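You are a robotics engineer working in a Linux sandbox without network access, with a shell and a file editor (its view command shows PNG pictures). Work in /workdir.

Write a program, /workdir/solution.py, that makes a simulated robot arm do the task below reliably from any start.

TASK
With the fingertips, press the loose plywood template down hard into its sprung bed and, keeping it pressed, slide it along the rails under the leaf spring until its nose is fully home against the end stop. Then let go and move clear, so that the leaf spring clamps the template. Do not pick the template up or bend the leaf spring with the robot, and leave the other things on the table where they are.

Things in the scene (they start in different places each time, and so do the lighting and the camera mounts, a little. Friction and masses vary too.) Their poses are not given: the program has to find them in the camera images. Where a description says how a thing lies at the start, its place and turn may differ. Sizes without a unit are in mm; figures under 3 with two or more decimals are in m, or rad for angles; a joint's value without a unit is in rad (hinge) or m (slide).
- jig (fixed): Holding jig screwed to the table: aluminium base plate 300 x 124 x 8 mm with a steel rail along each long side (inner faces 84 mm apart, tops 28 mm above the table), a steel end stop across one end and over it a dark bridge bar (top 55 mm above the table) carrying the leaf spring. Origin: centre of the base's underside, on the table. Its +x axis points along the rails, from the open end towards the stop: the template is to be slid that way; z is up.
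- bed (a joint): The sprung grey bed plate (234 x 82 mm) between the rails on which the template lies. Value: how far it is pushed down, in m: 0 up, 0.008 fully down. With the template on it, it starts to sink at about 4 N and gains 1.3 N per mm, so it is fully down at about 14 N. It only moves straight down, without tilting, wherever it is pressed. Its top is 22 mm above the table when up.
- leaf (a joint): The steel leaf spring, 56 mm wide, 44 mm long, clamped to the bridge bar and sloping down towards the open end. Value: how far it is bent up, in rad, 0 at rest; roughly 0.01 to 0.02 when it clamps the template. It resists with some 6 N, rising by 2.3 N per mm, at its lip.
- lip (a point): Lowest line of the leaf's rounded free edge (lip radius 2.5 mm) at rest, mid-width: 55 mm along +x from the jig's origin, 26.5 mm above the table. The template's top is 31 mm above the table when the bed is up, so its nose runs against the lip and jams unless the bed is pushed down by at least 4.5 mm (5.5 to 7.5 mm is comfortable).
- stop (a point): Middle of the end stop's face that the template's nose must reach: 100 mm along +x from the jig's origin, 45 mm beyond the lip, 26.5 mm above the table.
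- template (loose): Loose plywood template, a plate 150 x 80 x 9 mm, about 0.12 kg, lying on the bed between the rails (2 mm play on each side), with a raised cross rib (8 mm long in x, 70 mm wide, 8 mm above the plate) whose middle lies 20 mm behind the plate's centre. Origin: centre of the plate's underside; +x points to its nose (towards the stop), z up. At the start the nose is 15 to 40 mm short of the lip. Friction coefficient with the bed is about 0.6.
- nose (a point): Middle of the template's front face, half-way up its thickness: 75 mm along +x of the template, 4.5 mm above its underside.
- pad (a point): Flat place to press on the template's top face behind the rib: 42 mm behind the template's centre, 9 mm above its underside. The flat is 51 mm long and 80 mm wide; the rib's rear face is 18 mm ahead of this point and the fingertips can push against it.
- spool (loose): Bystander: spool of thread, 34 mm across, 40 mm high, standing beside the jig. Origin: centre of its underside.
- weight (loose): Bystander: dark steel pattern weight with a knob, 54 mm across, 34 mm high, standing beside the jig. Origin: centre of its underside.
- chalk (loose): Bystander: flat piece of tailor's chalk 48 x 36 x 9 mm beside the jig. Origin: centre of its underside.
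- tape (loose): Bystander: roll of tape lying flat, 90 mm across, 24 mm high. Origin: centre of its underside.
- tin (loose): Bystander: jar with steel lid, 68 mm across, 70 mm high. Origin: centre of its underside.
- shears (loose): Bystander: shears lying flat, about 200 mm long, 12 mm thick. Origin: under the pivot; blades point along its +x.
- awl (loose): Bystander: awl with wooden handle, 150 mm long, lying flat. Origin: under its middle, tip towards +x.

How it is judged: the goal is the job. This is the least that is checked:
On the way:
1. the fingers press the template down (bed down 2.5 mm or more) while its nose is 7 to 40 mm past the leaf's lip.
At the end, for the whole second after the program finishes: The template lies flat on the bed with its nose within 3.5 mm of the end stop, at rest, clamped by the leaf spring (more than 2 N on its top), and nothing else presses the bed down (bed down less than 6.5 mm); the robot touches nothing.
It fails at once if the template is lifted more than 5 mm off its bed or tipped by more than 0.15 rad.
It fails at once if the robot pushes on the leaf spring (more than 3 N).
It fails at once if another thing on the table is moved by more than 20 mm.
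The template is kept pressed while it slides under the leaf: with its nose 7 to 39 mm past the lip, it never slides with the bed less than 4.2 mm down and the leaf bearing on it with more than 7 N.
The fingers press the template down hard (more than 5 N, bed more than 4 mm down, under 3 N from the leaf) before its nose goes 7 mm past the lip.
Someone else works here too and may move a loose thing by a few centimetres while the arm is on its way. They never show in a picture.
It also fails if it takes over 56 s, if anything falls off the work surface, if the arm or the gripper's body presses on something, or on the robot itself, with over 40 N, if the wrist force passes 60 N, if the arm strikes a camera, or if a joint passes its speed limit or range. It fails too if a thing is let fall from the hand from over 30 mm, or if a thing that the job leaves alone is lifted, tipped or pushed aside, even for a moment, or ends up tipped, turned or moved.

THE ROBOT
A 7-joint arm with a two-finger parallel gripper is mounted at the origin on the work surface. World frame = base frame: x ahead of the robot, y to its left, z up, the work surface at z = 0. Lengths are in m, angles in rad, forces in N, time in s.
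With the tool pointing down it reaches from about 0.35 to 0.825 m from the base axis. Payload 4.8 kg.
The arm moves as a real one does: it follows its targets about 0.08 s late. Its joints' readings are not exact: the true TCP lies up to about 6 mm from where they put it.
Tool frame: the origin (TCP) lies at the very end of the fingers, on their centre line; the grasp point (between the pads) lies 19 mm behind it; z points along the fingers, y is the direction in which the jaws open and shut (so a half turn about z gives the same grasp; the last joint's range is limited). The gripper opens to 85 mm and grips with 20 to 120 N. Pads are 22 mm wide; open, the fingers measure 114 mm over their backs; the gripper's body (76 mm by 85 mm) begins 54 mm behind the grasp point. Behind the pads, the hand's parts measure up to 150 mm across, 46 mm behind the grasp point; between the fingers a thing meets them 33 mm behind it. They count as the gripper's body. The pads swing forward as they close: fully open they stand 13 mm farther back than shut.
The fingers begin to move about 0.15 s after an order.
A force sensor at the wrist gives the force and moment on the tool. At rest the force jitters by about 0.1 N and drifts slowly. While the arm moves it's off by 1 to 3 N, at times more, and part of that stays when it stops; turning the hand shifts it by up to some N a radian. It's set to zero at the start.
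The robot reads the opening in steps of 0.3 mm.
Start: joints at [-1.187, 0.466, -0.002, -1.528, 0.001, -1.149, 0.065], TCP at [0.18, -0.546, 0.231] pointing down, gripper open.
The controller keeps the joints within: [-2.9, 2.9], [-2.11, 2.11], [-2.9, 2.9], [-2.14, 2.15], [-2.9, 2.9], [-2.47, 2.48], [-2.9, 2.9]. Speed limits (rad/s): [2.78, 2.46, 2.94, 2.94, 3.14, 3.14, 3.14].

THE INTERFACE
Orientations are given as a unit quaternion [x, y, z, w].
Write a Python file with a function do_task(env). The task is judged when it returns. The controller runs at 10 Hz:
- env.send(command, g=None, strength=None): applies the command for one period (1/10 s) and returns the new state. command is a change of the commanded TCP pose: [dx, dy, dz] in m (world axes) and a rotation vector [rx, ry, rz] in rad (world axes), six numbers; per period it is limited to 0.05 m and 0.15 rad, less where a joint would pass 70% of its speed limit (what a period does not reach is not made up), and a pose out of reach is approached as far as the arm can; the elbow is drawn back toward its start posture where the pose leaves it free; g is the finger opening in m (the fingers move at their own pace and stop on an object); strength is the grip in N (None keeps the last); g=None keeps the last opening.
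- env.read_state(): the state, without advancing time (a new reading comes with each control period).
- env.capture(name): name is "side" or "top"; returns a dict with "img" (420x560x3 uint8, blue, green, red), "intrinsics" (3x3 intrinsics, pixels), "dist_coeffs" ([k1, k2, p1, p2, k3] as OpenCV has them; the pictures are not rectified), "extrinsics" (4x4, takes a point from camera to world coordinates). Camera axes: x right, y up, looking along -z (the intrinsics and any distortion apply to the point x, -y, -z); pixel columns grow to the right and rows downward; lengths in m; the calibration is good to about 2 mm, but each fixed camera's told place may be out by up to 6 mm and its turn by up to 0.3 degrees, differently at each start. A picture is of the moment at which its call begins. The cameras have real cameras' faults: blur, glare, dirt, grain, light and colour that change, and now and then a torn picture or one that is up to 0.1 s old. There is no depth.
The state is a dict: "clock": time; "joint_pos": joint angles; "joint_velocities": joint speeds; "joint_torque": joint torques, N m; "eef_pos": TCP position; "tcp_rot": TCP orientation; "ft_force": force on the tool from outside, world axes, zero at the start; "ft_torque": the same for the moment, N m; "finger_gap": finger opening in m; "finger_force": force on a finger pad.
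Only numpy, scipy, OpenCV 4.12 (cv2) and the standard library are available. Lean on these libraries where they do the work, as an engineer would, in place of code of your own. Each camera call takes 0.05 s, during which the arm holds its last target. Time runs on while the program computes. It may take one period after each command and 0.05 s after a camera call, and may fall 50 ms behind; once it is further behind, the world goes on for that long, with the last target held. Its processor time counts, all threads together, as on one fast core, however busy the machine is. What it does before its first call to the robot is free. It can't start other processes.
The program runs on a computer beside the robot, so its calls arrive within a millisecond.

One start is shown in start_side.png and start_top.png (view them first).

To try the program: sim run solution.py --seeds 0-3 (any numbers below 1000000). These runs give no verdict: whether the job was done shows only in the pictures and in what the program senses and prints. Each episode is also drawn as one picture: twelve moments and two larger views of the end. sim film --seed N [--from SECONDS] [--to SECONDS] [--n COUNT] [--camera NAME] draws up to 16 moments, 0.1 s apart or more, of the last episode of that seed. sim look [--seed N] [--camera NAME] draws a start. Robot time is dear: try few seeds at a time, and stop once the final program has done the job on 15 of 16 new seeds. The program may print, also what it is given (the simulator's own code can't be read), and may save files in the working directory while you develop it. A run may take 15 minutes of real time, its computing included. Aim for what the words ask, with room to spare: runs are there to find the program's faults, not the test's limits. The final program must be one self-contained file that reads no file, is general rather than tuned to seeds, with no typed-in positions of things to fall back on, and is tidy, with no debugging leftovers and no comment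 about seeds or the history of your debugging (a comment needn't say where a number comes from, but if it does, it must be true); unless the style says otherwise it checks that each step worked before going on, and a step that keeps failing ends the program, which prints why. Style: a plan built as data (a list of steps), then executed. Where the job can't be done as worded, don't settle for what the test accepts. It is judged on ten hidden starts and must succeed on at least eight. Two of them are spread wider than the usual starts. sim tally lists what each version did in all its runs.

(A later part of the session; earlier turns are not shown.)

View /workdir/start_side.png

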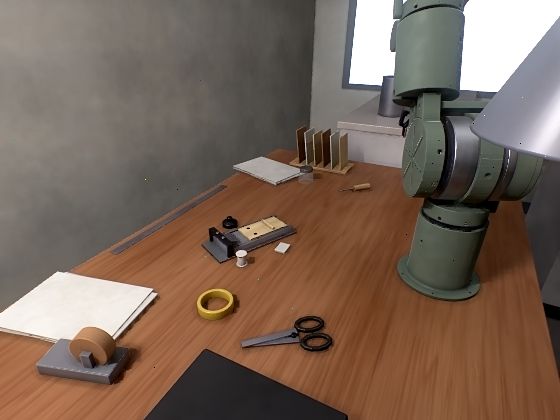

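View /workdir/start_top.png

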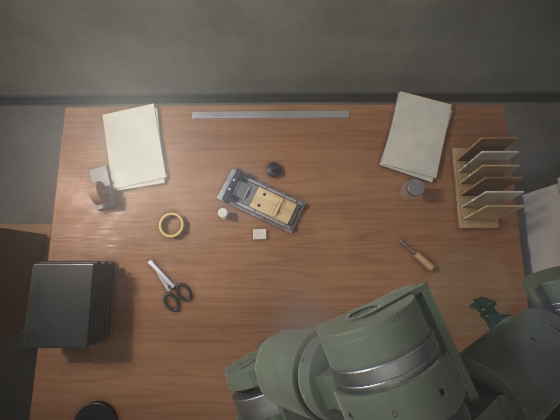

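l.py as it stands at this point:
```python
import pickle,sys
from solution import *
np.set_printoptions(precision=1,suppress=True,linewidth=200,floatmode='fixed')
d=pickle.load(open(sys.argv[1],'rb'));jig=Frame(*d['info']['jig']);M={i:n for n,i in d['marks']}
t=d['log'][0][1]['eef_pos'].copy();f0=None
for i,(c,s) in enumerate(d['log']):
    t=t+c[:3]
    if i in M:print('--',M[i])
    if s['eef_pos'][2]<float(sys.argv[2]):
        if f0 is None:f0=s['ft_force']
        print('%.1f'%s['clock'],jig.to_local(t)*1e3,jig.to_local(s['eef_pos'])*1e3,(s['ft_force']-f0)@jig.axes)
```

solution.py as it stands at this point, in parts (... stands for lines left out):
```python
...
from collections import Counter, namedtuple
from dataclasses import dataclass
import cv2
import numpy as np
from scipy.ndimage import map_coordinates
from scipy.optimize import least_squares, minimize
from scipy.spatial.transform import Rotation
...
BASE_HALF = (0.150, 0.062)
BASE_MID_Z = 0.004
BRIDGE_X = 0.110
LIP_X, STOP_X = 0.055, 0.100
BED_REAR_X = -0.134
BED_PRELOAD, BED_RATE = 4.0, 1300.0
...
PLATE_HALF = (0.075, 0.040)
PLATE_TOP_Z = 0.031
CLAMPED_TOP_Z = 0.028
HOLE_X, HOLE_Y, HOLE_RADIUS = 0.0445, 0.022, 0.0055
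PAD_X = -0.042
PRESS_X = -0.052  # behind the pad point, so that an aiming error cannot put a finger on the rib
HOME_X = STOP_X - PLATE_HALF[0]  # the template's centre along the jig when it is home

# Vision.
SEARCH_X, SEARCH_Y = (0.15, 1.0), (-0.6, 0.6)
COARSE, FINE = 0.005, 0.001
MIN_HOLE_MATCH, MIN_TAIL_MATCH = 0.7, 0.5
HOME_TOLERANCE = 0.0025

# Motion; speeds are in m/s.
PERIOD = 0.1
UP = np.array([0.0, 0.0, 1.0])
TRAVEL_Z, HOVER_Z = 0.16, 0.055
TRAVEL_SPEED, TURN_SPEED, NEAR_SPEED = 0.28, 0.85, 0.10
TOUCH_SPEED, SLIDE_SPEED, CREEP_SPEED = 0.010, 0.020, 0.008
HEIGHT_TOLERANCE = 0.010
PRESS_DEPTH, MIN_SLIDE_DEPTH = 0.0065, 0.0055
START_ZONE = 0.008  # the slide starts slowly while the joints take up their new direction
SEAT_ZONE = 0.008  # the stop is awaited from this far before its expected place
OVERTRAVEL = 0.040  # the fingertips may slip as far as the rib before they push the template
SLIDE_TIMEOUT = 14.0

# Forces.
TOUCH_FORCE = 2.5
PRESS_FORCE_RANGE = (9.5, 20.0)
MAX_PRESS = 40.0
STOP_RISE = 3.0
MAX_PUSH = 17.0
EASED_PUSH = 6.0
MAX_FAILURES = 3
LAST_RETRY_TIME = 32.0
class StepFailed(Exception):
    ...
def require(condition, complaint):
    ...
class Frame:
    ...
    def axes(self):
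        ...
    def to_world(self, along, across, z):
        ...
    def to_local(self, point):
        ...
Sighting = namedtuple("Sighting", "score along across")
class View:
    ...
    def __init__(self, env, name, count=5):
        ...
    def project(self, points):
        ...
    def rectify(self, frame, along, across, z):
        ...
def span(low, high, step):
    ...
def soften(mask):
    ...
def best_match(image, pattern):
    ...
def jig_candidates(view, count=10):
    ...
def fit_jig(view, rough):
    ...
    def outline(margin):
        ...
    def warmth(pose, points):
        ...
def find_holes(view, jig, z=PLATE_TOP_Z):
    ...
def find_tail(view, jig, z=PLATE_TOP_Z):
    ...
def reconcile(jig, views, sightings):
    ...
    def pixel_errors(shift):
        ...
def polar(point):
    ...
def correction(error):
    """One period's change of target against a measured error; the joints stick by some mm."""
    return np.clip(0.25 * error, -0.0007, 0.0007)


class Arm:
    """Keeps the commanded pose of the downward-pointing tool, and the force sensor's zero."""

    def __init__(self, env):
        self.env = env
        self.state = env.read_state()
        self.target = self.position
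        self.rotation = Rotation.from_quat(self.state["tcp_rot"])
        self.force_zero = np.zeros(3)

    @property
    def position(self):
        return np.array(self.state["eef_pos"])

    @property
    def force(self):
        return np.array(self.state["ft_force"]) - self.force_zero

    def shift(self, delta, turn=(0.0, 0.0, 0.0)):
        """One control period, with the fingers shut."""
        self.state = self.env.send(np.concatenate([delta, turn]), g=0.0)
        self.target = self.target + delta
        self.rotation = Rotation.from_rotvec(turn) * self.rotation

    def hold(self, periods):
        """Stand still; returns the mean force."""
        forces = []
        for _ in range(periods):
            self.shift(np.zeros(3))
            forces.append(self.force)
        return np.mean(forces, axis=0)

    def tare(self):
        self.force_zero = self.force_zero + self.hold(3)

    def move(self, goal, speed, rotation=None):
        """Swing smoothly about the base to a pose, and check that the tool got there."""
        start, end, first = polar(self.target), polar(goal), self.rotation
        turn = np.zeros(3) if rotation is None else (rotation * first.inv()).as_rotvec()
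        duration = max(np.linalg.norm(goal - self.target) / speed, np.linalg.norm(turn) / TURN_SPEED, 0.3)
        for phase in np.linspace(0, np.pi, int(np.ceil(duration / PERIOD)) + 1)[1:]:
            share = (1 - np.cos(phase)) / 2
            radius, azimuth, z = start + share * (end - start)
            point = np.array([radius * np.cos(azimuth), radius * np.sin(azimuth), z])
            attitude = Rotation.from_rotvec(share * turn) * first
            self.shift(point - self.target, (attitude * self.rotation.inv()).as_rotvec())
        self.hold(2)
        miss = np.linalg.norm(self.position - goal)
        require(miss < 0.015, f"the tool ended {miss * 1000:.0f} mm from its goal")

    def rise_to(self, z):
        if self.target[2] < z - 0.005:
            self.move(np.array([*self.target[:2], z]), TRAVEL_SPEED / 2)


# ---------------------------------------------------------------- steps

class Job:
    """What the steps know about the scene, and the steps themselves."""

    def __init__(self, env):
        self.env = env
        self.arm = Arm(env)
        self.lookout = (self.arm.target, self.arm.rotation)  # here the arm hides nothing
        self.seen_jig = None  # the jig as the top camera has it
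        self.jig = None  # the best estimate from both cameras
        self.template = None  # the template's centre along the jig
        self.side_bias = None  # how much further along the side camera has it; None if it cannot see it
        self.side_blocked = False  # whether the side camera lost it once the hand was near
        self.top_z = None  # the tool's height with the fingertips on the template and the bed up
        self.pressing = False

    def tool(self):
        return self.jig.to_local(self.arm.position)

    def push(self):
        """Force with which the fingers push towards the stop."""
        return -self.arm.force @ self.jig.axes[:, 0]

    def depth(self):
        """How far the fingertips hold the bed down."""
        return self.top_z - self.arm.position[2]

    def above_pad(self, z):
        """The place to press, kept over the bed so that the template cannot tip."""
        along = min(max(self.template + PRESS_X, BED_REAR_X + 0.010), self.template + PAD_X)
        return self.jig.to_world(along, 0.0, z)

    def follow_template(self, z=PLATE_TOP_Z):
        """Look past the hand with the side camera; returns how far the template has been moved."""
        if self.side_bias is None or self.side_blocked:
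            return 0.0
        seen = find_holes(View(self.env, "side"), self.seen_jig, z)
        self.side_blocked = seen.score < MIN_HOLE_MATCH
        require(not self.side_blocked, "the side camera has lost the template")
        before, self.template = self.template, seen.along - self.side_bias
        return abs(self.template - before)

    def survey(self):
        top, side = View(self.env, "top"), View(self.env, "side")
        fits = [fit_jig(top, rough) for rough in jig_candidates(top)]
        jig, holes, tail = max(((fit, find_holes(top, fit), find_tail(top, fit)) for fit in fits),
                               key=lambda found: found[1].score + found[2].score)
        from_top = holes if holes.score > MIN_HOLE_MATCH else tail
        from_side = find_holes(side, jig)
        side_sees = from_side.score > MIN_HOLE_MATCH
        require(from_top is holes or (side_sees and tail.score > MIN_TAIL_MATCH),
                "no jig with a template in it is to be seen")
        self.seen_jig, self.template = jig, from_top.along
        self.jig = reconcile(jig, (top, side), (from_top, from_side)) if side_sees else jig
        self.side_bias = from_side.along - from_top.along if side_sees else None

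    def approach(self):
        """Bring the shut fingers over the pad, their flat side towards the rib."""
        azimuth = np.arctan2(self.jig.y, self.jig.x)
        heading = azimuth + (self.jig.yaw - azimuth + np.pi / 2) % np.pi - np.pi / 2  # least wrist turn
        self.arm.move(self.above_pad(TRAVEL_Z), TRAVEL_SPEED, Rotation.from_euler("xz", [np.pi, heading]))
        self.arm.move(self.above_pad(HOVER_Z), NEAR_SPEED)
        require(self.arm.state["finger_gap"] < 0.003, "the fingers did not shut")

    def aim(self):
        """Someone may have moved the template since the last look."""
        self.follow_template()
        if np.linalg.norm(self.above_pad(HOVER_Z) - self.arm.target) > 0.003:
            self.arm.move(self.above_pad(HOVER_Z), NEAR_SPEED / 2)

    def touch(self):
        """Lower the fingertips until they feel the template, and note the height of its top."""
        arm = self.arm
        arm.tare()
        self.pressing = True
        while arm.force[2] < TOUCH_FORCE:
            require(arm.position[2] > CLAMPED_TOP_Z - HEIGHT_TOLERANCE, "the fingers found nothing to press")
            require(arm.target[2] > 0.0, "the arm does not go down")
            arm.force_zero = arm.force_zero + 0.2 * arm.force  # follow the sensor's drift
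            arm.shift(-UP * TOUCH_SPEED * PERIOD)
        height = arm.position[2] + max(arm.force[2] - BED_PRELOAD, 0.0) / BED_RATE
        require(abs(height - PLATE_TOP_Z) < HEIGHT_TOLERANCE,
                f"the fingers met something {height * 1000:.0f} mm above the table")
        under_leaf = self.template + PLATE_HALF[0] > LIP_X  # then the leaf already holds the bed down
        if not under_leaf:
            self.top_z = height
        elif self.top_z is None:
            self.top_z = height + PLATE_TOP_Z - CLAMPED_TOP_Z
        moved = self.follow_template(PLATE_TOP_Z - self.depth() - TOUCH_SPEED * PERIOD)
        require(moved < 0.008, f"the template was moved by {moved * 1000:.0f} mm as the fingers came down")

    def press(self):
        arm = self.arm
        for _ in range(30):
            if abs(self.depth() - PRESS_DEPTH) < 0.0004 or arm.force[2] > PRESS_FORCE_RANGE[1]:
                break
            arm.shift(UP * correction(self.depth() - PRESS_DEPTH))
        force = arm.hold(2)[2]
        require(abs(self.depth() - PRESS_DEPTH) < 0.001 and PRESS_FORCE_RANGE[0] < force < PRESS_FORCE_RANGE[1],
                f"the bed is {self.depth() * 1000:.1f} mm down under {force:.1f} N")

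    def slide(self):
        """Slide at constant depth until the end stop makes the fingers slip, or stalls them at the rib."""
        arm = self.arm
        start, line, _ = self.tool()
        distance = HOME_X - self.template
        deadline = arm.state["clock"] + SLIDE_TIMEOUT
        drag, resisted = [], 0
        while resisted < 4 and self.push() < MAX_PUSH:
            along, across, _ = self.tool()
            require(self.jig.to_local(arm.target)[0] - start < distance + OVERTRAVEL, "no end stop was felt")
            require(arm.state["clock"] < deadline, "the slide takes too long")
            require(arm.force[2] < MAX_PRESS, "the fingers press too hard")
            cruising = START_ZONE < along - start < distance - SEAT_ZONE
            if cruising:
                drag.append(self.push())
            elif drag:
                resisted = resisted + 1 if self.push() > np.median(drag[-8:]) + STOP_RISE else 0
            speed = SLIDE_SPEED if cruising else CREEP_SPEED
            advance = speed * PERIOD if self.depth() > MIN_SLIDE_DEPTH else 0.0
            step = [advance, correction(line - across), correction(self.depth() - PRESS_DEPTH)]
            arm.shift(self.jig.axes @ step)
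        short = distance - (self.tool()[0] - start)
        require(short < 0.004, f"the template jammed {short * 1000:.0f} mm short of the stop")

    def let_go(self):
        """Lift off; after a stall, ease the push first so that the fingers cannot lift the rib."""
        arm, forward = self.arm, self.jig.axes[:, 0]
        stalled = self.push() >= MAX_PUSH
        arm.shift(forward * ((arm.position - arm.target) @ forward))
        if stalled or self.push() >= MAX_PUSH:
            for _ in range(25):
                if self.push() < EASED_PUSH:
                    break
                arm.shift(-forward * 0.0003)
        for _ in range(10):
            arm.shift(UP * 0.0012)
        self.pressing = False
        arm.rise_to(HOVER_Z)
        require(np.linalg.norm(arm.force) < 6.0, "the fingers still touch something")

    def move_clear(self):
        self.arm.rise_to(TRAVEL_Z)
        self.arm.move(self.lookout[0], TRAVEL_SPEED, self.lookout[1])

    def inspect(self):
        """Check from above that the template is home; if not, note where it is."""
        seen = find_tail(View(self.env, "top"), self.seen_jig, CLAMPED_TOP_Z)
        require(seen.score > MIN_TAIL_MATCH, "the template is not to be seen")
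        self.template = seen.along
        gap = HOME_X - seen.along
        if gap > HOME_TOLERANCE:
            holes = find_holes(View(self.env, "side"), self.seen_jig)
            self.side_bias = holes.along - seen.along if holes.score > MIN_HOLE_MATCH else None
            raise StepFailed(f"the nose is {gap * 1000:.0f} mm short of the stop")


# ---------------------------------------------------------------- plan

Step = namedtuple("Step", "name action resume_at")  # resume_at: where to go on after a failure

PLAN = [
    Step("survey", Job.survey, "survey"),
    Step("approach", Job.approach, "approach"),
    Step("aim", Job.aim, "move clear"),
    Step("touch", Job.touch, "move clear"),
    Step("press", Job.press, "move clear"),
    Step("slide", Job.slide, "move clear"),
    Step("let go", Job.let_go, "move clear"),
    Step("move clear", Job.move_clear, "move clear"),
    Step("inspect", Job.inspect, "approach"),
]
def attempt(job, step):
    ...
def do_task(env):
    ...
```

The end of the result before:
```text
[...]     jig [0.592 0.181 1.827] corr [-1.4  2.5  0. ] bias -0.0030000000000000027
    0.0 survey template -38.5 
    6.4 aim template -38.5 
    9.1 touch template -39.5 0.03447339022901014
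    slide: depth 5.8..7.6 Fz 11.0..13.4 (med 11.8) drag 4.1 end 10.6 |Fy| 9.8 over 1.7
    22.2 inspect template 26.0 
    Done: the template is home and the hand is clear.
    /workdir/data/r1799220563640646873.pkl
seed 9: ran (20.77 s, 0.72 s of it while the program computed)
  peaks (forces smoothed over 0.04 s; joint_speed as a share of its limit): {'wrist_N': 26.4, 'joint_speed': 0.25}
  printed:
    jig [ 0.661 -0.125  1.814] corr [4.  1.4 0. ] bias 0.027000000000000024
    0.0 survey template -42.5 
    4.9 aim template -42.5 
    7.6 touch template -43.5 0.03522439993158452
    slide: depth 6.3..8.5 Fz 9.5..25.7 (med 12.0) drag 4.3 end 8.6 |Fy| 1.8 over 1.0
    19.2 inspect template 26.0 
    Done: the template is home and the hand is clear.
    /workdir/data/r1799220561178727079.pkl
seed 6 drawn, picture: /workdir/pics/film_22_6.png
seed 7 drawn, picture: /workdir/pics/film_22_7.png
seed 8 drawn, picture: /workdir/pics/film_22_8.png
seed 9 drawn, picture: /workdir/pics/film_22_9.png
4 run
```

```bash
cd /workdir; cat > ba.py <<'E'
import pickle,sys
from solution import *
out=[]
for f in sys.argv[1:]:
    d=pickle.load(open(f,'rb'));S=[x[2] for x in d['shots'] if x[0]=='top'];jig=Frame(*d['info']['jig'])
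    class E:
        def capture(s,n):return S[0]
    v=View(E(),'top');a,b=[np.median([x['img'] for x in s],0).astype(np.uint8) for s in(S[:5],S[-5:])]
    px=v.project(jig.to_world(*np.meshgrid(span(-.17,.17,.001),span(.13,-.13,-.001)),.028)).astype(np.float32)
    out.append(np.hstack([cv2.remap(i,px,None,cv2.INTER_CUBIC) for i in(a,b)]+[cv2.absdiff(a,b)[70:331,120:480]*2]))
if len(out)%2:out.append(out[0]*0)
cv2.imwrite('z.png',np.vstack([np.hstack(out[i:i+2]) for i in range(0,len(out),2)]))
E
python3 ba.py $(ls data/r*|tail -9); python3 l.py data/r1799220561178727079.pkl .031 | head -40
```

View /workdir/z.png

```text
-- survey
-- aim
-- touch
8.5 [-94.5   0.0  28.9] [-95.4  -0.2  30.6] [0.0 0.0 0.0]
8.6 [-94.5   0.0  28.4] [-95.4  -0.2  30.1] [0.7 0.4 0.6]
8.7 [-94.5   0.0  28.0] [-95.4  -0.2  29.7] [1.2 0.4 1.2]
8.8 [-94.5   0.0  27.8] [-95.4  -0.2  29.4] [1.6 0.4 1.7]
8.9 [-94.5   0.0  27.6] [-95.4  -0.2  29.2] [-0.5  0.9  1.8]
9.0 [-94.5   0.0  27.5] [-95.4  -0.2  29.1] [0.6 0.1 1.9]
9.1 [-94.5   0.0  27.5] [-95.4  -0.2  29.0] [0.4 0.1 2.1]
9.2 [-94.5   0.0  27.5] [-95.4  -0.2  29.0] [ 0.6 -0.2  2.2]
-- press
9.3 [-93.7   0.0  27.4] [-95.4  -0.2  28.9] [-1.8  0.5  2.4]
9.4 [-92.9   0.0  27.4] [-95.2  -0.1  28.5] [-5.1 -2.5  2.6]
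9.5 [-92.1  -0.0  27.4] [-94.6   0.1  28.1] [-5.7 -2.2  3.2]
9.6 [-91.3  -0.1  27.6] [-93.7   0.3  27.7] [-5.9 -2.1  4.0]
9.7 [-90.5  -0.2  27.8] [-93.0   0.4  27.4] [-6.0 -2.1  4.4]
9.8 [-89.7  -0.3  28.2] [-91.9   0.5  27.0] [-5.8 -1.5  4.9]
9.9 [-88.9  -0.5  28.6] [-91.1   0.6  26.8] [-7.8 -1.9 10.3]
10.0 [-88.1  -0.7  29.1] [-90.7   0.6  26.8] [-8.2 -1.6 11.8]
10.1 [-87.3  -0.9  29.6] [-90.2   0.5  26.7] [-9.7 -1.3 16.1]
10.2 [-86.5  -1.1  30.1] [-89.5   0.5  26.8] [-7.6 -1.2  9.8]
10.3 [-85.7  -1.3  30.6] [-88.1   0.4  26.8] [-6.9 -1.0  7.6]
10.4 [-84.9  -1.4  31.1] [-86.7   0.2  26.9] [-6.2 -1.1  4.5]
10.5 [-82.9  -1.5  31.5] [-85.4   0.1  27.2] [-5.8 -1.5  4.2]
10.6 [-80.9  -1.6  31.9] [-83.4   0.5  27.5] [-5.6 -1.8  4.0]
10.7 [-78.9  -1.8  32.2] [-81.3   0.4  27.9] [-5.8 -1.2  3.0]
10.8 [-76.9  -1.9  32.4] [-79.2   0.2  28.3] [-5.7 -0.9  3.2]
10.9 [-74.9  -2.0  32.5] [-77.2   0.0  28.5] [-5.6 -1.3  3.0]
11.0 [-72.9  -2.1  32.6] [-75.2  -0.1  28.6] [-5.4 -1.3  2.9]
11.1 [-70.9  -2.1  32.6] [-73.1  -0.1  28.5] [-5.3 -1.1  2.4]
11.2 [-68.9  -2.1  32.7] [-71.1  -0.1  28.5] [-5.4 -1.0  2.9]
11.3 [-66.9  -2.2  32.7] [-69.1  -0.1  28.6] [-5.3 -1.3  2.7]
11.4 [-64.9  -2.2  32.7] [-67.1  -0.1  28.7] [-5.6 -1.3  2.4]
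11.5 [-62.9  -2.2  32.8] [-65.1  -0.2  28.7] [-5.6 -1.3  2.7]
11.6 [-60.9  -2.2  32.8] [-63.1  -0.2  28.7] [-5.6 -1.0  2.4]
11.7 [-58.9  -2.2  32.8] [-61.1  -0.2  28.7] [-5.3 -0.8  2.0]
11.8 [-56.9  -2.2  32.8] [-59.1  -0.2  28.7] [-5.4 -1.2  2.1]
11.9 [-54.9  -2.2  32.8] [-57.1  -0.2  28.7] [-5.5 -1.0  2.6]
12.0 [-52.9  -2.2  32.8] [-55.1  -0.2  28.7] [-5.6 -1.3  2.4]
```

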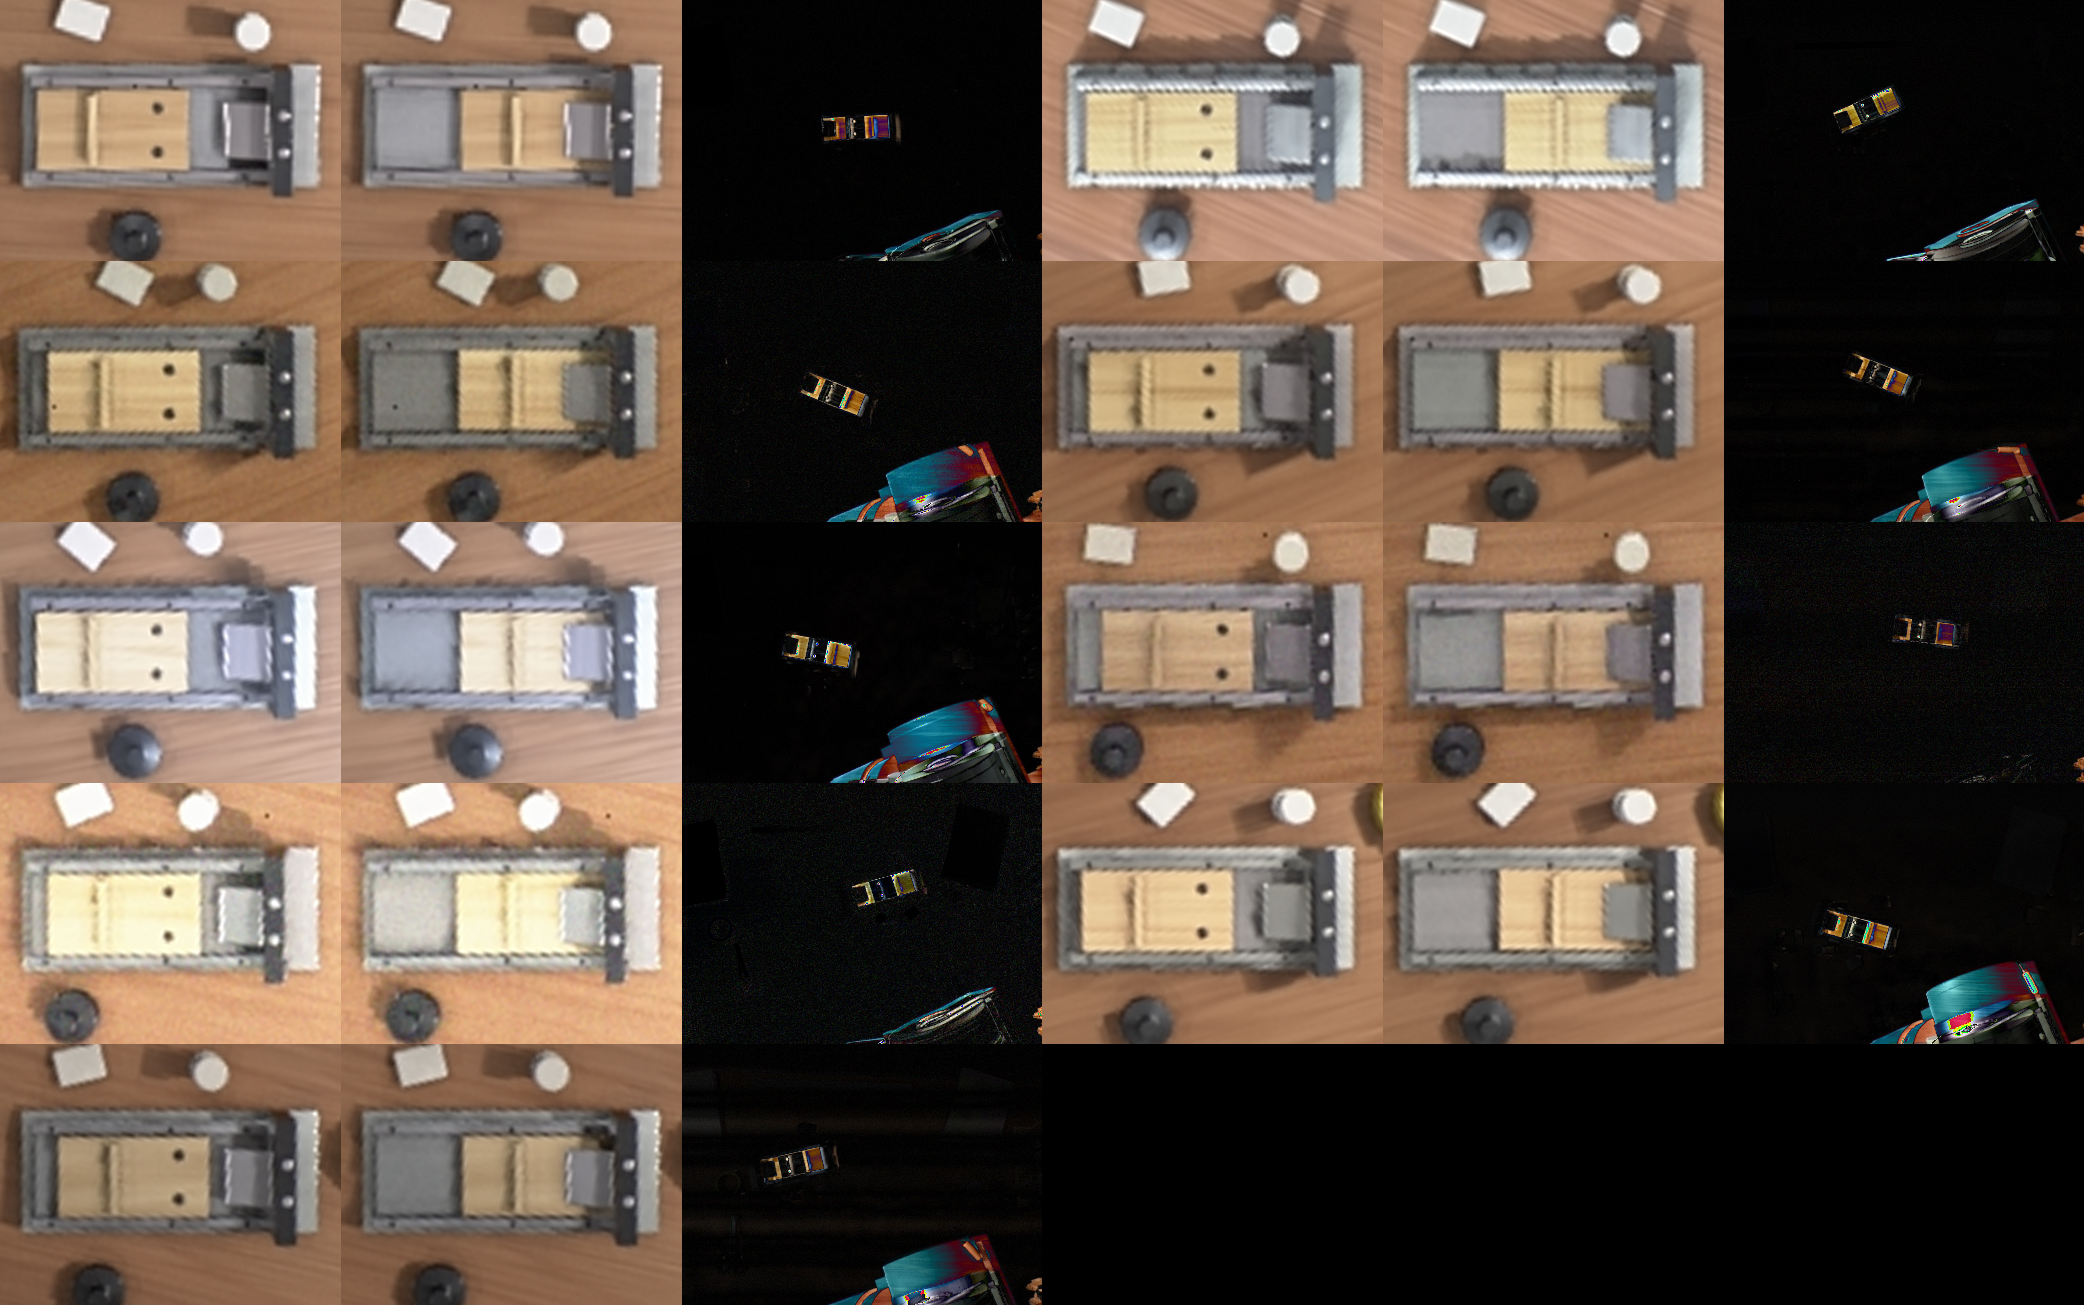

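```bash
cd /workdir; cat > ed2.py <<'E'
s=open('solution.py').read()
def r(a,b):
    global s
    assert s.count(a)==1,a
    s=s.replace(a,b)
a=s.index("        azimuth = np.arctan2(self.jig.y");b=s.index("        self.arm.move(self.above_pad(HOVER_Z), NEAR_SPEED)")
s=s[:a]+'''        azimuth = np.arctan2(self.jig.y, self.jig.x)
        attitudes = [Rotation.from_euler("xz", [np.pi, heading]) for heading in (self.jig.yaw, self.jig.yaw + np.pi)
                     if np.cos(heading - azimuth) > np.cos(MAX_WRIST_TURN)]
        nearest = min(attitudes, key=lambda attitude: (attitude * self.arm.rotation.inv()).magnitude())
        self.arm.move(self.above_pad(TRAVEL_Z), TRAVEL_SPEED, nearest)
'''+s[b:]
r("HEIGHT_TOLERANCE = 0.010\n","MAX_WRIST_TURN = 2.4\nHEIGHT_TOLERANCE = 0.010\n")
r("# Motion; speeds are in m/s.","# Motion; speeds are per second.")
a=s.index("    def inspect(self):");b=s.index("\n\n# ---------------------------------------------------------------- plan")
s=s[:a]+'''    def look_again(self):
        """Find the template from above, wherever along the rails it now is."""
        seen = find_tail(View(self.env, "top"), self.seen_jig, CLAMPED_TOP_Z)
        require(seen.score > MIN_TAIL_MATCH, "the template is not to be seen")
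        holes = find_holes(View(self.env, "side"), self.seen_jig)
        self.template = seen.along
        self.side_bias = holes.along - seen.along if holes.score > MIN_HOLE_MATCH else None

    def check_home(self):
        gap = HOME_X - self.template
        require(gap < HOME_TOLERANCE, f"the nose is {gap * 1000:.0f} mm short of the stop")
        print(f"The top camera puts the nose {gap * 1000:.0f} mm from the stop.")
'''+s[b:]
r('''    Step("inspect", Job.inspect, "approach"),''','''    Step("look again", Job.look_again, "look again"),
    Step("check home", Job.check_home, "approach"),''')
r("drag, resisted = [], 0","depths, drag, resisted = [self.depth()], [], 0")
r("""            arm.shift(self.jig.axes @ step)
""","""            arm.shift(self.jig.axes @ step)
            depths.append(self.depth())
""")
r("""        short = distance - (self.tool()[0] - start)
        require(short < 0.004, f"the template jammed {short * 1000:.0f} mm short of the stop")
""","""        travel = self.tool()[0] - start
        require(distance - travel < 0.004, f"the template jammed {(distance - travel) * 1000:.0f} mm short of the stop")
        print(f"The fingers slid {travel * 1000:.0f} mm ({distance * 1000:.0f} expected) "
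              f"with the bed {min(depths) * 1000:.1f} to {max(depths) * 1000:.1f} mm down.")
""")
r("# Vision.\n","# Vision; the jig is sought all over this part of the table, at any heading.\n")
open('solution.py','w').write(s)
E
python3 ed2.py; sed -i "s/'inspect'/'look again'/" wrap.py
cat > fc.py <<'E'

def _s(job):
    Job.survey(job);job.template+=0.028   # as if it had been pulled back after the survey
PLAN[0]=Step("survey",_s,"survey")
E
cat solution.py fc.py wrap.py > devC.py; sim run devC.py --seeds 11; sed -n 235,460p solution.py
```

```text
seed 11: ran (23.52 s, 0.72 s of it while the program computed)
  peaks (forces smoothed over 0.04 s; joint_speed as a share of its limit): {'wrist_N': 18.14, 'joint_speed': 0.42}
  printed:
    jig [0.514 0.098 1.143] corr [ 3.6 -5.4  0. ] bias 0.0040000000000000036
    0.0 survey template -28.5 
    6.1 aim template -56.5 
    8.8 touch template -57.5 0.033293894163539776
    The fingers slid 84 mm (82 expected) with the bed 6.2 to 7.3 mm down.
    slide: depth 6.2..7.3 Fz 11.5..14.0 (med 12.4) drag 3.2 end 12.1 |Fy| 6.6 over 1.3
    21.7 look again template 26.0 
    The top camera puts the nose -1 mm from the stop.
    Done: the template is home and the hand is clear.
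    /workdir/data/r1799220775273672718.pkl
seed 11 drawn, picture: /workdir/pics/film_23_11.png
1 run
    def position(self):
        return np.array(self.state["eef_pos"])

    @property
    def force(self):
        return np.array(self.state["ft_force"]) - self.force_zero

    def shift(self, delta, turn=(0.0, 0.0, 0.0)):
        """One control period, with the fingers shut."""
        self.state = self.env.send(np.concatenate([delta, turn]), g=0.0)
        self.target = self.target + delta
        self.rotation = Rotation.from_rotvec(turn) * self.rotation

    def hold(self, periods):
        """Stand still; returns the mean force."""
        forces = []
        for _ in range(periods):
            self.shift(np.zeros(3))
            forces.append(self.force)
        return np.mean(forces, axis=0)

    def tare(self):
        self.force_zero = self.force_zero + self.hold(3)

    def move(self, goal, speed, rotation=None):
        """Swing smoothly about the base to a pose, and check that the tool got there."""
        start, end, first = polar(self.target), polar(goal), self.rotation
        turn = np.zeros(3) if rotation is None else (rotation * first.inv()).as_rotvec()
        duration = max(np.linalg.norm(goal - self.target) / speed, np.linalg.norm(turn) / TURN_SPEED, 0.3)
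        for phase in np.linspace(0, np.pi, int(np.ceil(duration / PERIOD)) + 1)[1:]:
            share = (1 - np.cos(phase)) / 2
            radius, azimuth, z = start + share * (end - start)
            point = np.array([radius * np.cos(azimuth), radius * np.sin(azimuth), z])
            attitude = Rotation.from_rotvec(share * turn) * first
            self.shift(point - self.target, (attitude * self.rotation.inv()).as_rotvec())
        self.hold(2)
        miss = np.linalg.norm(self.position - goal)
        require(miss < 0.015, f"the tool ended {miss * 1000:.0f} mm from its goal")

    def rise_to(self, z):
        if self.target[2] < z - 0.005:
            self.move(np.array([*self.target[:2], z]), TRAVEL_SPEED / 2)


# ---------------------------------------------------------------- steps

class Job:
    """What the steps know about the scene, and the steps themselves."""

    def __init__(self, env):
        self.env = env
        self.arm = Arm(env)
        self.lookout = (self.arm.target, self.arm.rotation)  # here the arm hides nothing
        self.seen_jig = None  # the jig as the top camera has it
        self.jig = None  # the best estimate from both cameras
        self.template = None  # the template's centre along the jig
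        self.side_bias = None  # how much further along the side camera has it; None if it cannot see it
        self.side_blocked = False  # whether the side camera lost it once the hand was near
        self.top_z = None  # the tool's height with the fingertips on the template and the bed up
        self.pressing = False

    def tool(self):
        return self.jig.to_local(self.arm.position)

    def push(self):
        """Force with which the fingers push towards the stop."""
        return -self.arm.force @ self.jig.axes[:, 0]

    def depth(self):
        """How far the fingertips hold the bed down."""
        return self.top_z - self.arm.position[2]

    def above_pad(self, z):
        """The place to press, kept over the bed so that the template cannot tip."""
        along = min(max(self.template + PRESS_X, BED_REAR_X + 0.010), self.template + PAD_X)
        return self.jig.to_world(along, 0.0, z)

    def follow_template(self, z=PLATE_TOP_Z):
        """Look past the hand with the side camera; returns how far the template has been moved."""
        if self.side_bias is None or self.side_blocked:
            return 0.0
        seen = find_holes(View(self.env, "side"), self.seen_jig, z)
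        self.side_blocked = seen.score < MIN_HOLE_MATCH
        require(not self.side_blocked, "the side camera has lost the template")
        before, self.template = self.template, seen.along - self.side_bias
        return abs(self.template - before)

    def survey(self):
        top, side = View(self.env, "top"), View(self.env, "side")
        fits = [fit_jig(top, rough) for rough in jig_candidates(top)]
        jig, holes, tail = max(((fit, find_holes(top, fit), find_tail(top, fit)) for fit in fits),
                               key=lambda found: found[1].score + found[2].score)
        from_top = holes if holes.score > MIN_HOLE_MATCH else tail
        from_side = find_holes(side, jig)
        side_sees = from_side.score > MIN_HOLE_MATCH
        require(from_top is holes or (side_sees and tail.score > MIN_TAIL_MATCH),
                "no jig with a template in it is to be seen")
        self.seen_jig, self.template = jig, from_top.along
        self.jig = reconcile(jig, (top, side), (from_top, from_side)) if side_sees else jig
        self.side_bias = from_side.along - from_top.along if side_sees else None

    def approach(self):
        """Bring the shut fingers over the pad, their flat side towards the rib."""
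        azimuth = np.arctan2(self.jig.y, self.jig.x)
        attitudes = [Rotation.from_euler("xz", [np.pi, heading]) for heading in (self.jig.yaw, self.jig.yaw + np.pi)
                     if np.cos(heading - azimuth) > np.cos(MAX_WRIST_TURN)]
        nearest = min(attitudes, key=lambda attitude: (attitude * self.arm.rotation.inv()).magnitude())
        self.arm.move(self.above_pad(TRAVEL_Z), TRAVEL_SPEED, nearest)
        self.arm.move(self.above_pad(HOVER_Z), NEAR_SPEED)
        require(self.arm.state["finger_gap"] < 0.003, "the fingers did not shut")

    def aim(self):
        """Someone may have moved the template since the last look."""
        self.follow_template()
        if np.linalg.norm(self.above_pad(HOVER_Z) - self.arm.target) > 0.003:
            self.arm.move(self.above_pad(HOVER_Z), NEAR_SPEED / 2)

    def touch(self):
        """Lower the fingertips until they feel the template, and note the height of its top."""
        arm = self.arm
        arm.tare()
        self.pressing = True
        while arm.force[2] < TOUCH_FORCE:
            require(arm.position[2] > CLAMPED_TOP_Z - HEIGHT_TOLERANCE, "the fingers found nothing to press")
            require(arm.target[2] > 0.0, "the arm does not go down")
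            arm.force_zero = arm.force_zero + 0.2 * arm.force  # follow the sensor's drift
            arm.shift(-UP * TOUCH_SPEED * PERIOD)
        height = arm.position[2] + max(arm.force[2] - BED_PRELOAD, 0.0) / BED_RATE
        require(abs(height - PLATE_TOP_Z) < HEIGHT_TOLERANCE,
                f"the fingers met something {height * 1000:.0f} mm above the table")
        under_leaf = self.template + PLATE_HALF[0] > LIP_X  # then the leaf already holds the bed down
        if not under_leaf:
            self.top_z = height
        elif self.top_z is None:
            self.top_z = height + PLATE_TOP_Z - CLAMPED_TOP_Z
        moved = self.follow_template(PLATE_TOP_Z - self.depth() - TOUCH_SPEED * PERIOD)
        require(moved < 0.008, f"the template was moved by {moved * 1000:.0f} mm as the fingers came down")

    def press(self):
        arm = self.arm
        for _ in range(30):
            if abs(self.depth() - PRESS_DEPTH) < 0.0004 or arm.force[2] > PRESS_FORCE_RANGE[1]:
                break
            arm.shift(UP * correction(self.depth() - PRESS_DEPTH))
        force = arm.hold(2)[2]
        require(abs(self.depth() - PRESS_DEPTH) < 0.001 and PRESS_FORCE_RANGE[0] < force < PRESS_FORCE_RANGE[1],
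                f"the bed is {self.depth() * 1000:.1f} mm down under {force:.1f} N")

    def slide(self):
        """Slide at constant depth until the end stop makes the fingers slip, or stalls them at the rib."""
        arm = self.arm
        start, line, _ = self.tool()
        distance = HOME_X - self.template
        deadline = arm.state["clock"] + SLIDE_TIMEOUT
        depths, drag, resisted = [self.depth()], [], 0
        while resisted < 4 and self.push() < MAX_PUSH:
            along, across, _ = self.tool()
            require(self.jig.to_local(arm.target)[0] - start < distance + OVERTRAVEL, "no end stop was felt")
            require(arm.state["clock"] < deadline, "the slide takes too long")
            require(arm.force[2] < MAX_PRESS, "the fingers press too hard")
            cruising = START_ZONE < along - start < distance - SEAT_ZONE
            if cruising:
                drag.append(self.push())
            elif drag:
                resisted = resisted + 1 if self.push() > np.median(drag[-8:]) + STOP_RISE else 0
            speed = SLIDE_SPEED if cruising else CREEP_SPEED
            advance = speed * PERIOD if self.depth() > MIN_SLIDE_DEPTH else 0.0
            step = [advance, correction(line - across), correction(self.depth() - PRESS_DEPTH)]
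            arm.shift(self.jig.axes @ step)
            depths.append(self.depth())
        travel = self.tool()[0] - start
        require(distance - travel < 0.004, f"the template jammed {(distance - travel) * 1000:.0f} mm short of the stop")
        print(f"The fingers slid {travel * 1000:.0f} mm ({distance * 1000:.0f} expected) "
              f"with the bed {min(depths) * 1000:.1f} to {max(depths) * 1000:.1f} mm down.")

    def let_go(self):
        """Lift off; after a stall, ease the push first so that the fingers cannot lift the rib."""
        arm, forward = self.arm, self.jig.axes[:, 0]
        stalled = self.push() >= MAX_PUSH
        arm.shift(forward * ((arm.position - arm.target) @ forward))
        if stalled or self.push() >= MAX_PUSH:
            for _ in range(25):
                if self.push() < EASED_PUSH:
                    break
                arm.shift(-forward * 0.0003)
        for _ in range(10):
            arm.shift(UP * 0.0012)
        self.pressing = False
        arm.rise_to(HOVER_Z)
        require(np.linalg.norm(arm.force) < 6.0, "the fingers still touch something")

    def move_clear(self):
        self.arm.rise_to(TRAVEL_Z)
        self.arm.move(self.lookout[0], TRAVEL_SPEED, self.lookout[1])

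    def look_again(self):
        """Find the template from above, wherever along the rails it now is."""
        seen = find_tail(View(self.env, "top"), self.seen_jig, CLAMPED_TOP_Z)
        require(seen.score > MIN_TAIL_MATCH, "the template is not to be seen")
        holes = find_holes(View(self.env, "side"), self.seen_jig)
        self.template = seen.along
        self.side_bias = holes.along - seen.along if holes.score > MIN_HOLE_MATCH else None

    def check_home(self):
        gap = HOME_X - self.template
        require(gap < HOME_TOLERANCE, f"the nose is {gap * 1000:.0f} mm short of the stop")
        print(f"The top camera puts the nose {gap * 1000:.0f} mm from the stop.")


# ---------------------------------------------------------------- plan

Step = namedtuple("Step", "name action resume_at")  # resume_at: where to go on after a failure

PLAN = [
    Step("survey", Job.survey, "survey"),
    Step("approach", Job.approach, "approach"),
    Step("aim", Job.aim, "move clear"),
    Step("touch", Job.touch, "move clear"),
    Step("press", Job.press, "move clear"),
    Step("slide", Job.slide, "move clear"),
    Step("let go", Job.let_go, "move clear"),
    Step("move clear", Job.move_clear, "move clear"),
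    Step("look again", Job.look_again, "look again"),
    Step("check home", Job.check_home, "approach"),
]
```

```bash
cd /workdir; python3 - <<'E'
s=open('solution.py').read()
def r(a,b):
    global s
    assert s.count(a)==1,a
    s=s.replace(a,b)
r("""        duration = max(np.linalg.norm(goal - self.target) / speed,""","""        length = np.linalg.norm((end - start) * (1.0, max(start[0], end[0]), 1.0))
        duration = max(length / speed,""")
r("""        require(distance - travel < 0.004, f"the template jammed {(distance - travel) * 1000:.0f} mm short of the stop")
""","""        short = distance - travel
        require(short < 0.004, f"the template jammed {short * 1000:.0f} mm short of the stop")
""")
r("""f"The top camera puts the nose {gap * 1000:.0f} mm from the stop.\"""","""f"Gap from nose to stop, as the top camera reads it: {gap * 1000:+.0f} mm.\"""")
open('solution.py','w').write(s)
E
sim run solution.py --seeds 100-107
```

```text
seed 100: ran (22.4 s, 0.6 s of it while the program computed)
  peaks (forces smoothed over 0.04 s; joint_speed as a share of its limit): {'wrist_N': 19.61, 'joint_speed': 0.37}
  printed:
    The fingers slid 63 mm (60 expected) with the bed 6.3 to 7.1 mm down.
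    Gap from nose to stop, as the top camera reads it: -0 mm.
    Done: the template is home and the hand is clear.
seed 101: ran (21.52 s, 0.52 s of it while the program computed)
  peaks (forces smoothed over 0.04 s; joint_speed as a share of its limit): {'wrist_N': 23.89, 'joint_speed': 0.28}
  printed:
    The fingers slid 81 mm (79 expected) with the bed 6.2 to 8.1 mm down.
    Gap from nose to stop, as the top camera reads it: -1 mm.
    Done: the template is home and the hand is clear.
seed 102: ran (20.9 s, 0.6 s of it while the program computed)
  peaks (forces smoothed over 0.04 s; joint_speed as a share of its limit): {'wrist_N': 15.54, 'joint_speed': 0.37}
  printed:
    The fingers slid 71 mm (65 expected) with the bed 6.1 to 7.7 mm down.
    Gap from nose to stop, as the top camera reads it: -1 mm.
    Done: the template is home and the hand is clear.
seed 103: ran (22.16 s, 0.56 s of it while the program computed)
  peaks (forces smoothed over 0.04 s; joint_speed as a share of its limit): {'wrist_N': 23.49, 'joint_speed': 0.26}
  printed:
    The fingers slid 68 mm (64 expected) with the bed 5.7 to 8.4 mm down.
    Gap from nose to stop, as the top camera reads it: -0 mm.
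    Done: the template is home and the hand is clear.
seed 104: ran (21.92 s, 0.62 s of it while the program computed)
  peaks (forces smoothed over 0.04 s; joint_speed as a share of its limit): {'wrist_N': 19.34, 'joint_speed': 0.38}
  printed:
    The fingers slid 78 mm (77 expected) with the bed 6.1 to 7.7 mm down.
    Gap from nose to stop, as the top camera reads it: -0 mm.
    Done: the template is home and the hand is clear.
seed 105: ran (21.99 s, 0.49 s of it while the program computed)
  peaks (forces smoothed over 0.04 s; joint_speed as a share of its limit): {'wrist_N': 23.84, 'joint_speed': 0.3}
  printed:
    The fingers slid 78 mm (75 expected) with the bed 6.0 to 8.0 mm down.
    Gap from nose to stop, as the top camera reads it: -0 mm.
    Done: the template is home and the hand is clear.
seed 106: ran (21.9 s, 0.5 s of it while the program computed)
  peaks (forces smoothed over 0.04 s; joint_speed as a share of its limit): {'wrist_N': 15.68, 'joint_speed': 0.27}
  printed:
    The fingers slid 65 mm (62 expected) with the bed 6.2 to 7.9 mm down.
    Gap from nose to stop, as the top camera reads it: -0 mm.
    Done: the template is home and the hand is clear.
seed 107: ran (22.42 s, 0.52 s of it while the program computed)
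  peaks (forces smoothed over 0.04 s; joint_speed as a share of its limit): {'wrist_N': 23.93, 'joint_speed': 0.27}
  printed:
    The fingers slid 77 mm (70 expected) with the bed 5.9 to 7.8 mm down.
    Gap from nose to stop, as the top camera reads it: -2 mm.
    Done: the template is home and the hand is clear.
seed 100 drawn, picture: /workdir/pics/film_31_100.png
seed 101 drawn, picture: /workdir/pics/film_31_101.png
seed 102 drawn, picture: /workdir/pics/film_31_102.png
seed 103 drawn, picture: /workdir/pics/film_31_103.png
seed 104 drawn, picture: /workdir/pics/film_31_104.png
seed 105 drawn, picture: /workdir/pics/film_31_105.png
seed 106 drawn, picture: /workdir/pics/film_31_106.png
seed 107 drawn, picture: /workdir/pics/film_31_107.png
8 run
```

```bash
cd /workdir; sim run solution.py --seeds 108-115 | grep -v drawn; sim tally; python3 - <<'E'
import cv2,glob,numpy as np
o=[]
for s in range(100,116):
    im=cv2.imread(sorted(glob.glob(f'/workdir/pics/film_*_{s}.png'))[-1])
    c=cv2.resize(im[675+125:675+285,160:460],None,fx=1.7,fy=1.7,interpolation=cv2.INTER_CUBIC);cv2.putText(c,str(s),(5,20),0,.7,(0,255,255),2);o.append(c)
cv2.imwrite('/workdir/z.png',np.vstack([np.hstack(o[i:i+4]) for i in range(0,16,4)]))
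E
```

View /workdir/z.png

```text
seed 108: ran (22.2 s, 0.6 s of it while the program computed)
  peaks (forces smoothed over 0.04 s; joint_speed as a share of its limit): {'wrist_N': 15.33, 'joint_speed': 0.32}
  printed:
    The fingers slid 82 mm (79 expected) with the bed 6.2 to 8.1 mm down.
    Gap from nose to stop, as the top camera reads it: -1 mm.
    Done: the template is home and the hand is clear.
seed 109: ran (22.42 s, 0.72 s of it while the program computed)
  peaks (forces smoothed over 0.04 s; joint_speed as a share of its limit): {'wrist_N': 18.25, 'joint_speed': 0.31}
  printed:
    The fingers slid 74 mm (71 expected) with the bed 6.0 to 8.0 mm down.
    Gap from nose to stop, as the top camera reads it: -0 mm.
    Done: the template is home and the hand is clear.
seed 110: ran (22.52 s, 0.53 s of it while the program computed)
  peaks (forces smoothed over 0.04 s; joint_speed as a share of its limit): {'wrist_N': 16.08, 'joint_speed': 0.3}
  printed:
    The fingers slid 82 mm (81 expected) with the bed 6.2 to 7.0 mm down.
    Gap from nose to stop, as the top camera reads it: -1 mm.
    Done: the template is home and the hand is clear.
seed 111: ran (21.13 s, 0.63 s of it while the program computed)
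  peaks (forces smoothed over 0.04 s; joint_speed as a share of its limit): {'wrist_N': 20.55, 'joint_speed': 0.27}
  printed:
    The fingers slid 68 mm (67 expected) with the bed 6.1 to 8.5 mm down.
    Gap from nose to stop, as the top camera reads it: -1 mm.
    Done: the template is home and the hand is clear.
seed 112: ran (23.53 s, 0.73 s of it while the program computed)
  peaks (forces smoothed over 0.04 s; joint_speed as a share of its limit): {'wrist_N': 20.55, 'joint_speed': 0.37}
  printed:
    The fingers slid 84 mm (83 expected) with the bed 6.2 to 6.6 mm down.
    Gap from nose to stop, as the top camera reads it: -1 mm.
    Done: the template is home and the hand is clear.
seed 113: ran (21.65 s, 0.55 s of it while the program computed)
  peaks (forces smoothed over 0.04 s; joint_speed as a share of its limit): {'wrist_N': 21.48, 'joint_speed': 0.29}
  printed:
    The fingers slid 77 mm (74 expected) with the bed 5.9 to 8.0 mm down.
    Gap from nose to stop, as the top camera reads it: -0 mm.
    Done: the template is home and the hand is clear.
seed 114: ran (22.12 s, 0.62 s of it while the program computed)
  peaks (forces smoothed over 0.04 s; joint_speed as a share of its limit): {'wrist_N': 17.02, 'joint_speed': 0.27}
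  printed:
    The fingers slid 74 mm (69 expected) with the bed 5.6 to 8.3 mm down.
    Gap from nose to stop, as the top camera reads it: -1 mm.
    Done: the template is home and the hand is clear.
seed 115: ran (22.53 s, 0.53 s of it while the program computed)
  peaks (forces smoothed over 0.04 s; joint_speed as a share of its limit): {'wrist_N': 24.81, 'joint_speed': 0.24}
  printed:
    The fingers slid 88 mm (83 expected) with the bed 6.1 to 8.2 mm down.
    Gap from nose to stop, as the top camera reads it: -2 mm.
    Done: the template is home and the hand is clear.
8 run
version 1, grab.py: 12 runs, on seeds 0-11; peak wrist force 0 N, highest fall 0 mm, largest shift of a thing to be left alone 0 mm
version 2, dev.py: 1 runs, on seeds 0; peak wrist force 35 N, highest fall 0 mm, largest shift of a thing to be left alone 0 mm
version 3, dev.py: 3 runs, on seeds 1-3; peak wrist force 26 N, highest fall 0 mm, largest shift of a thing to be left alone 0 mm
version 4, devA.py: 1 runs, on seeds 4; peak wrist force 25 N, highest fall 0 mm, largest shift of a thing to be left alone 0 mm
version 5, devB.py: 1 runs, on seeds 5; peak wrist force 27 N, highest fall 0 mm, largest shift of a thing to be left alone 0 mm
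version 6, dev.py: 4 runs, on seeds 6-9; peak wrist force 26 N, highest fall 0 mm, largest shift of a thing to be left alone 0 mm
version 7, devC.py: 1 runs, on seeds 11; peak wrist force 18 N, highest fall 0 mm, largest shift of a thing to be left alone 0 mm
version 8, solution.py as it stands: 16 runs, on seeds 100-115; peak wrist force 25 N, highest fall 0 mm, largest shift of a thing to be left alone 0 mm
```

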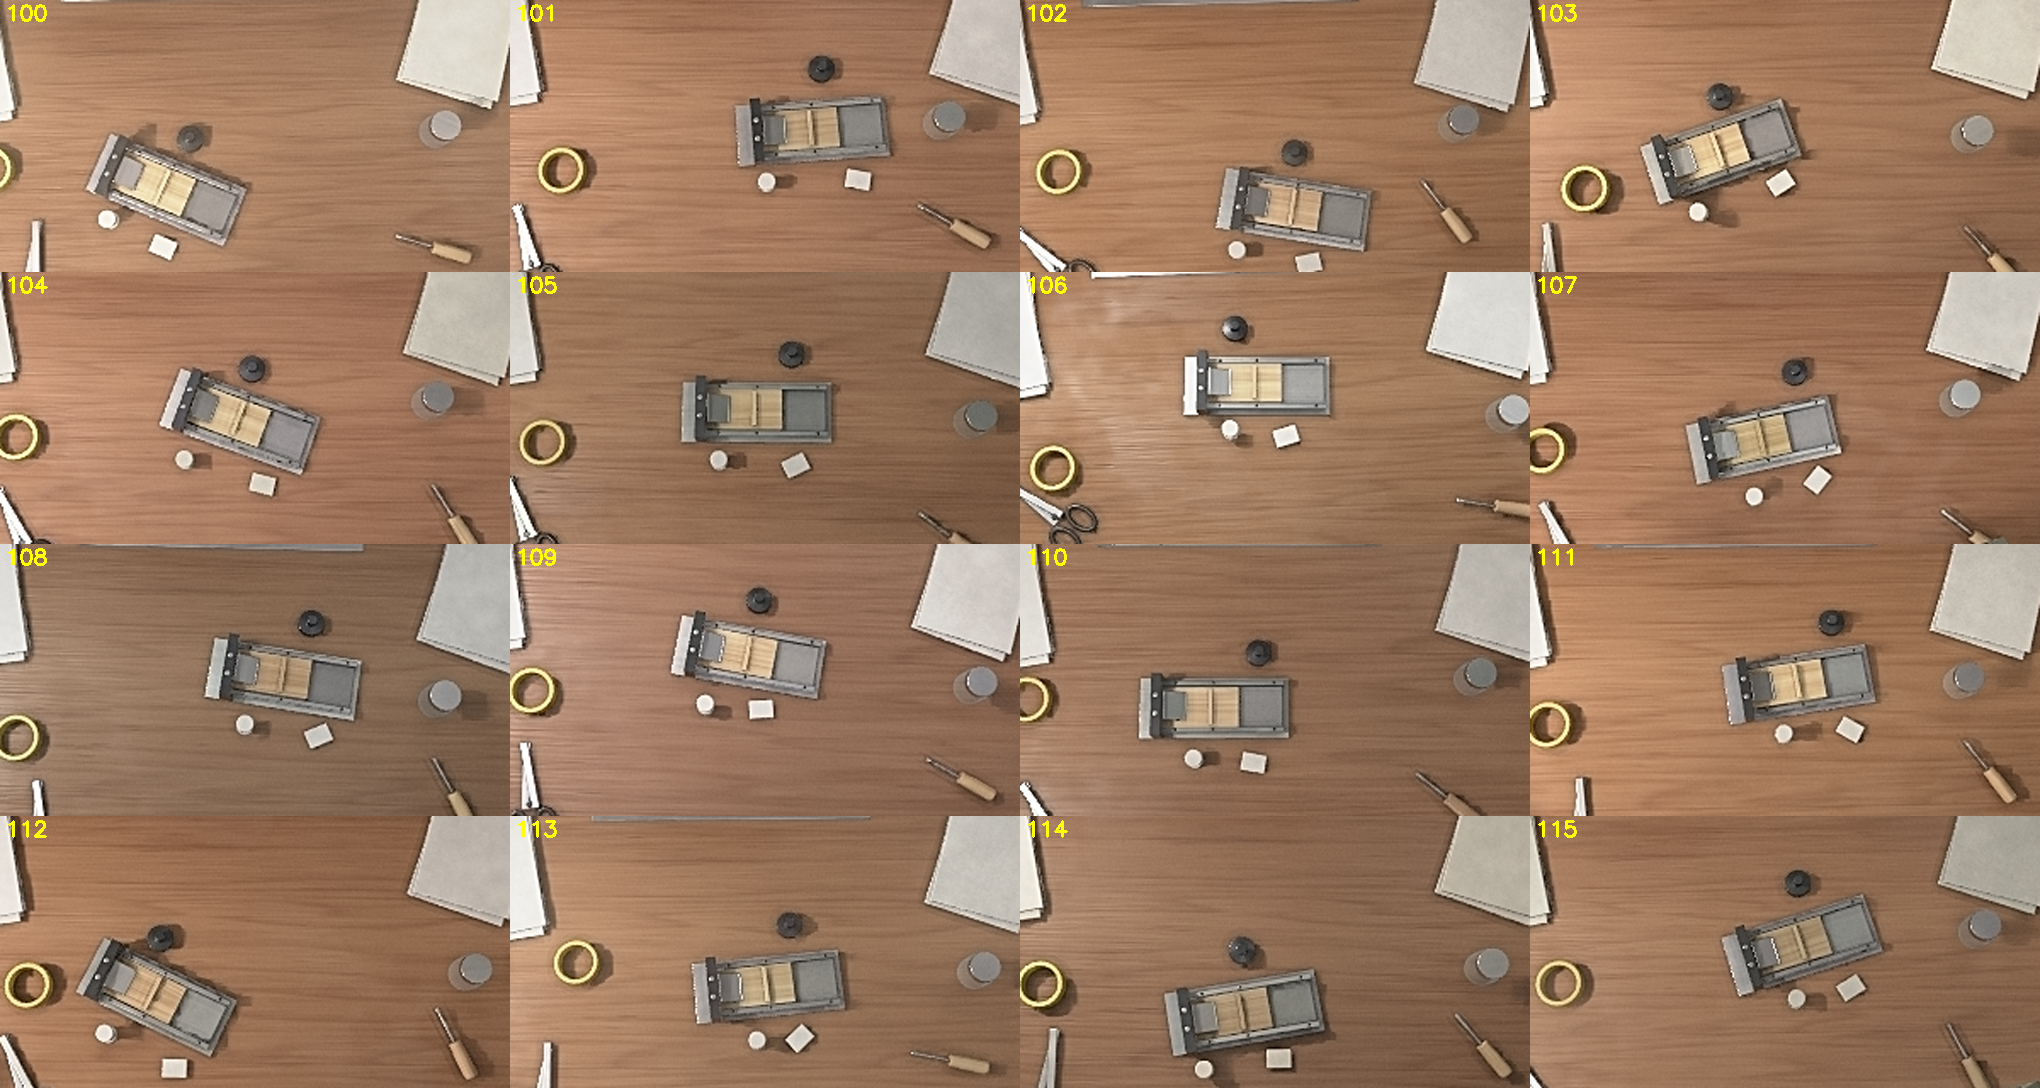

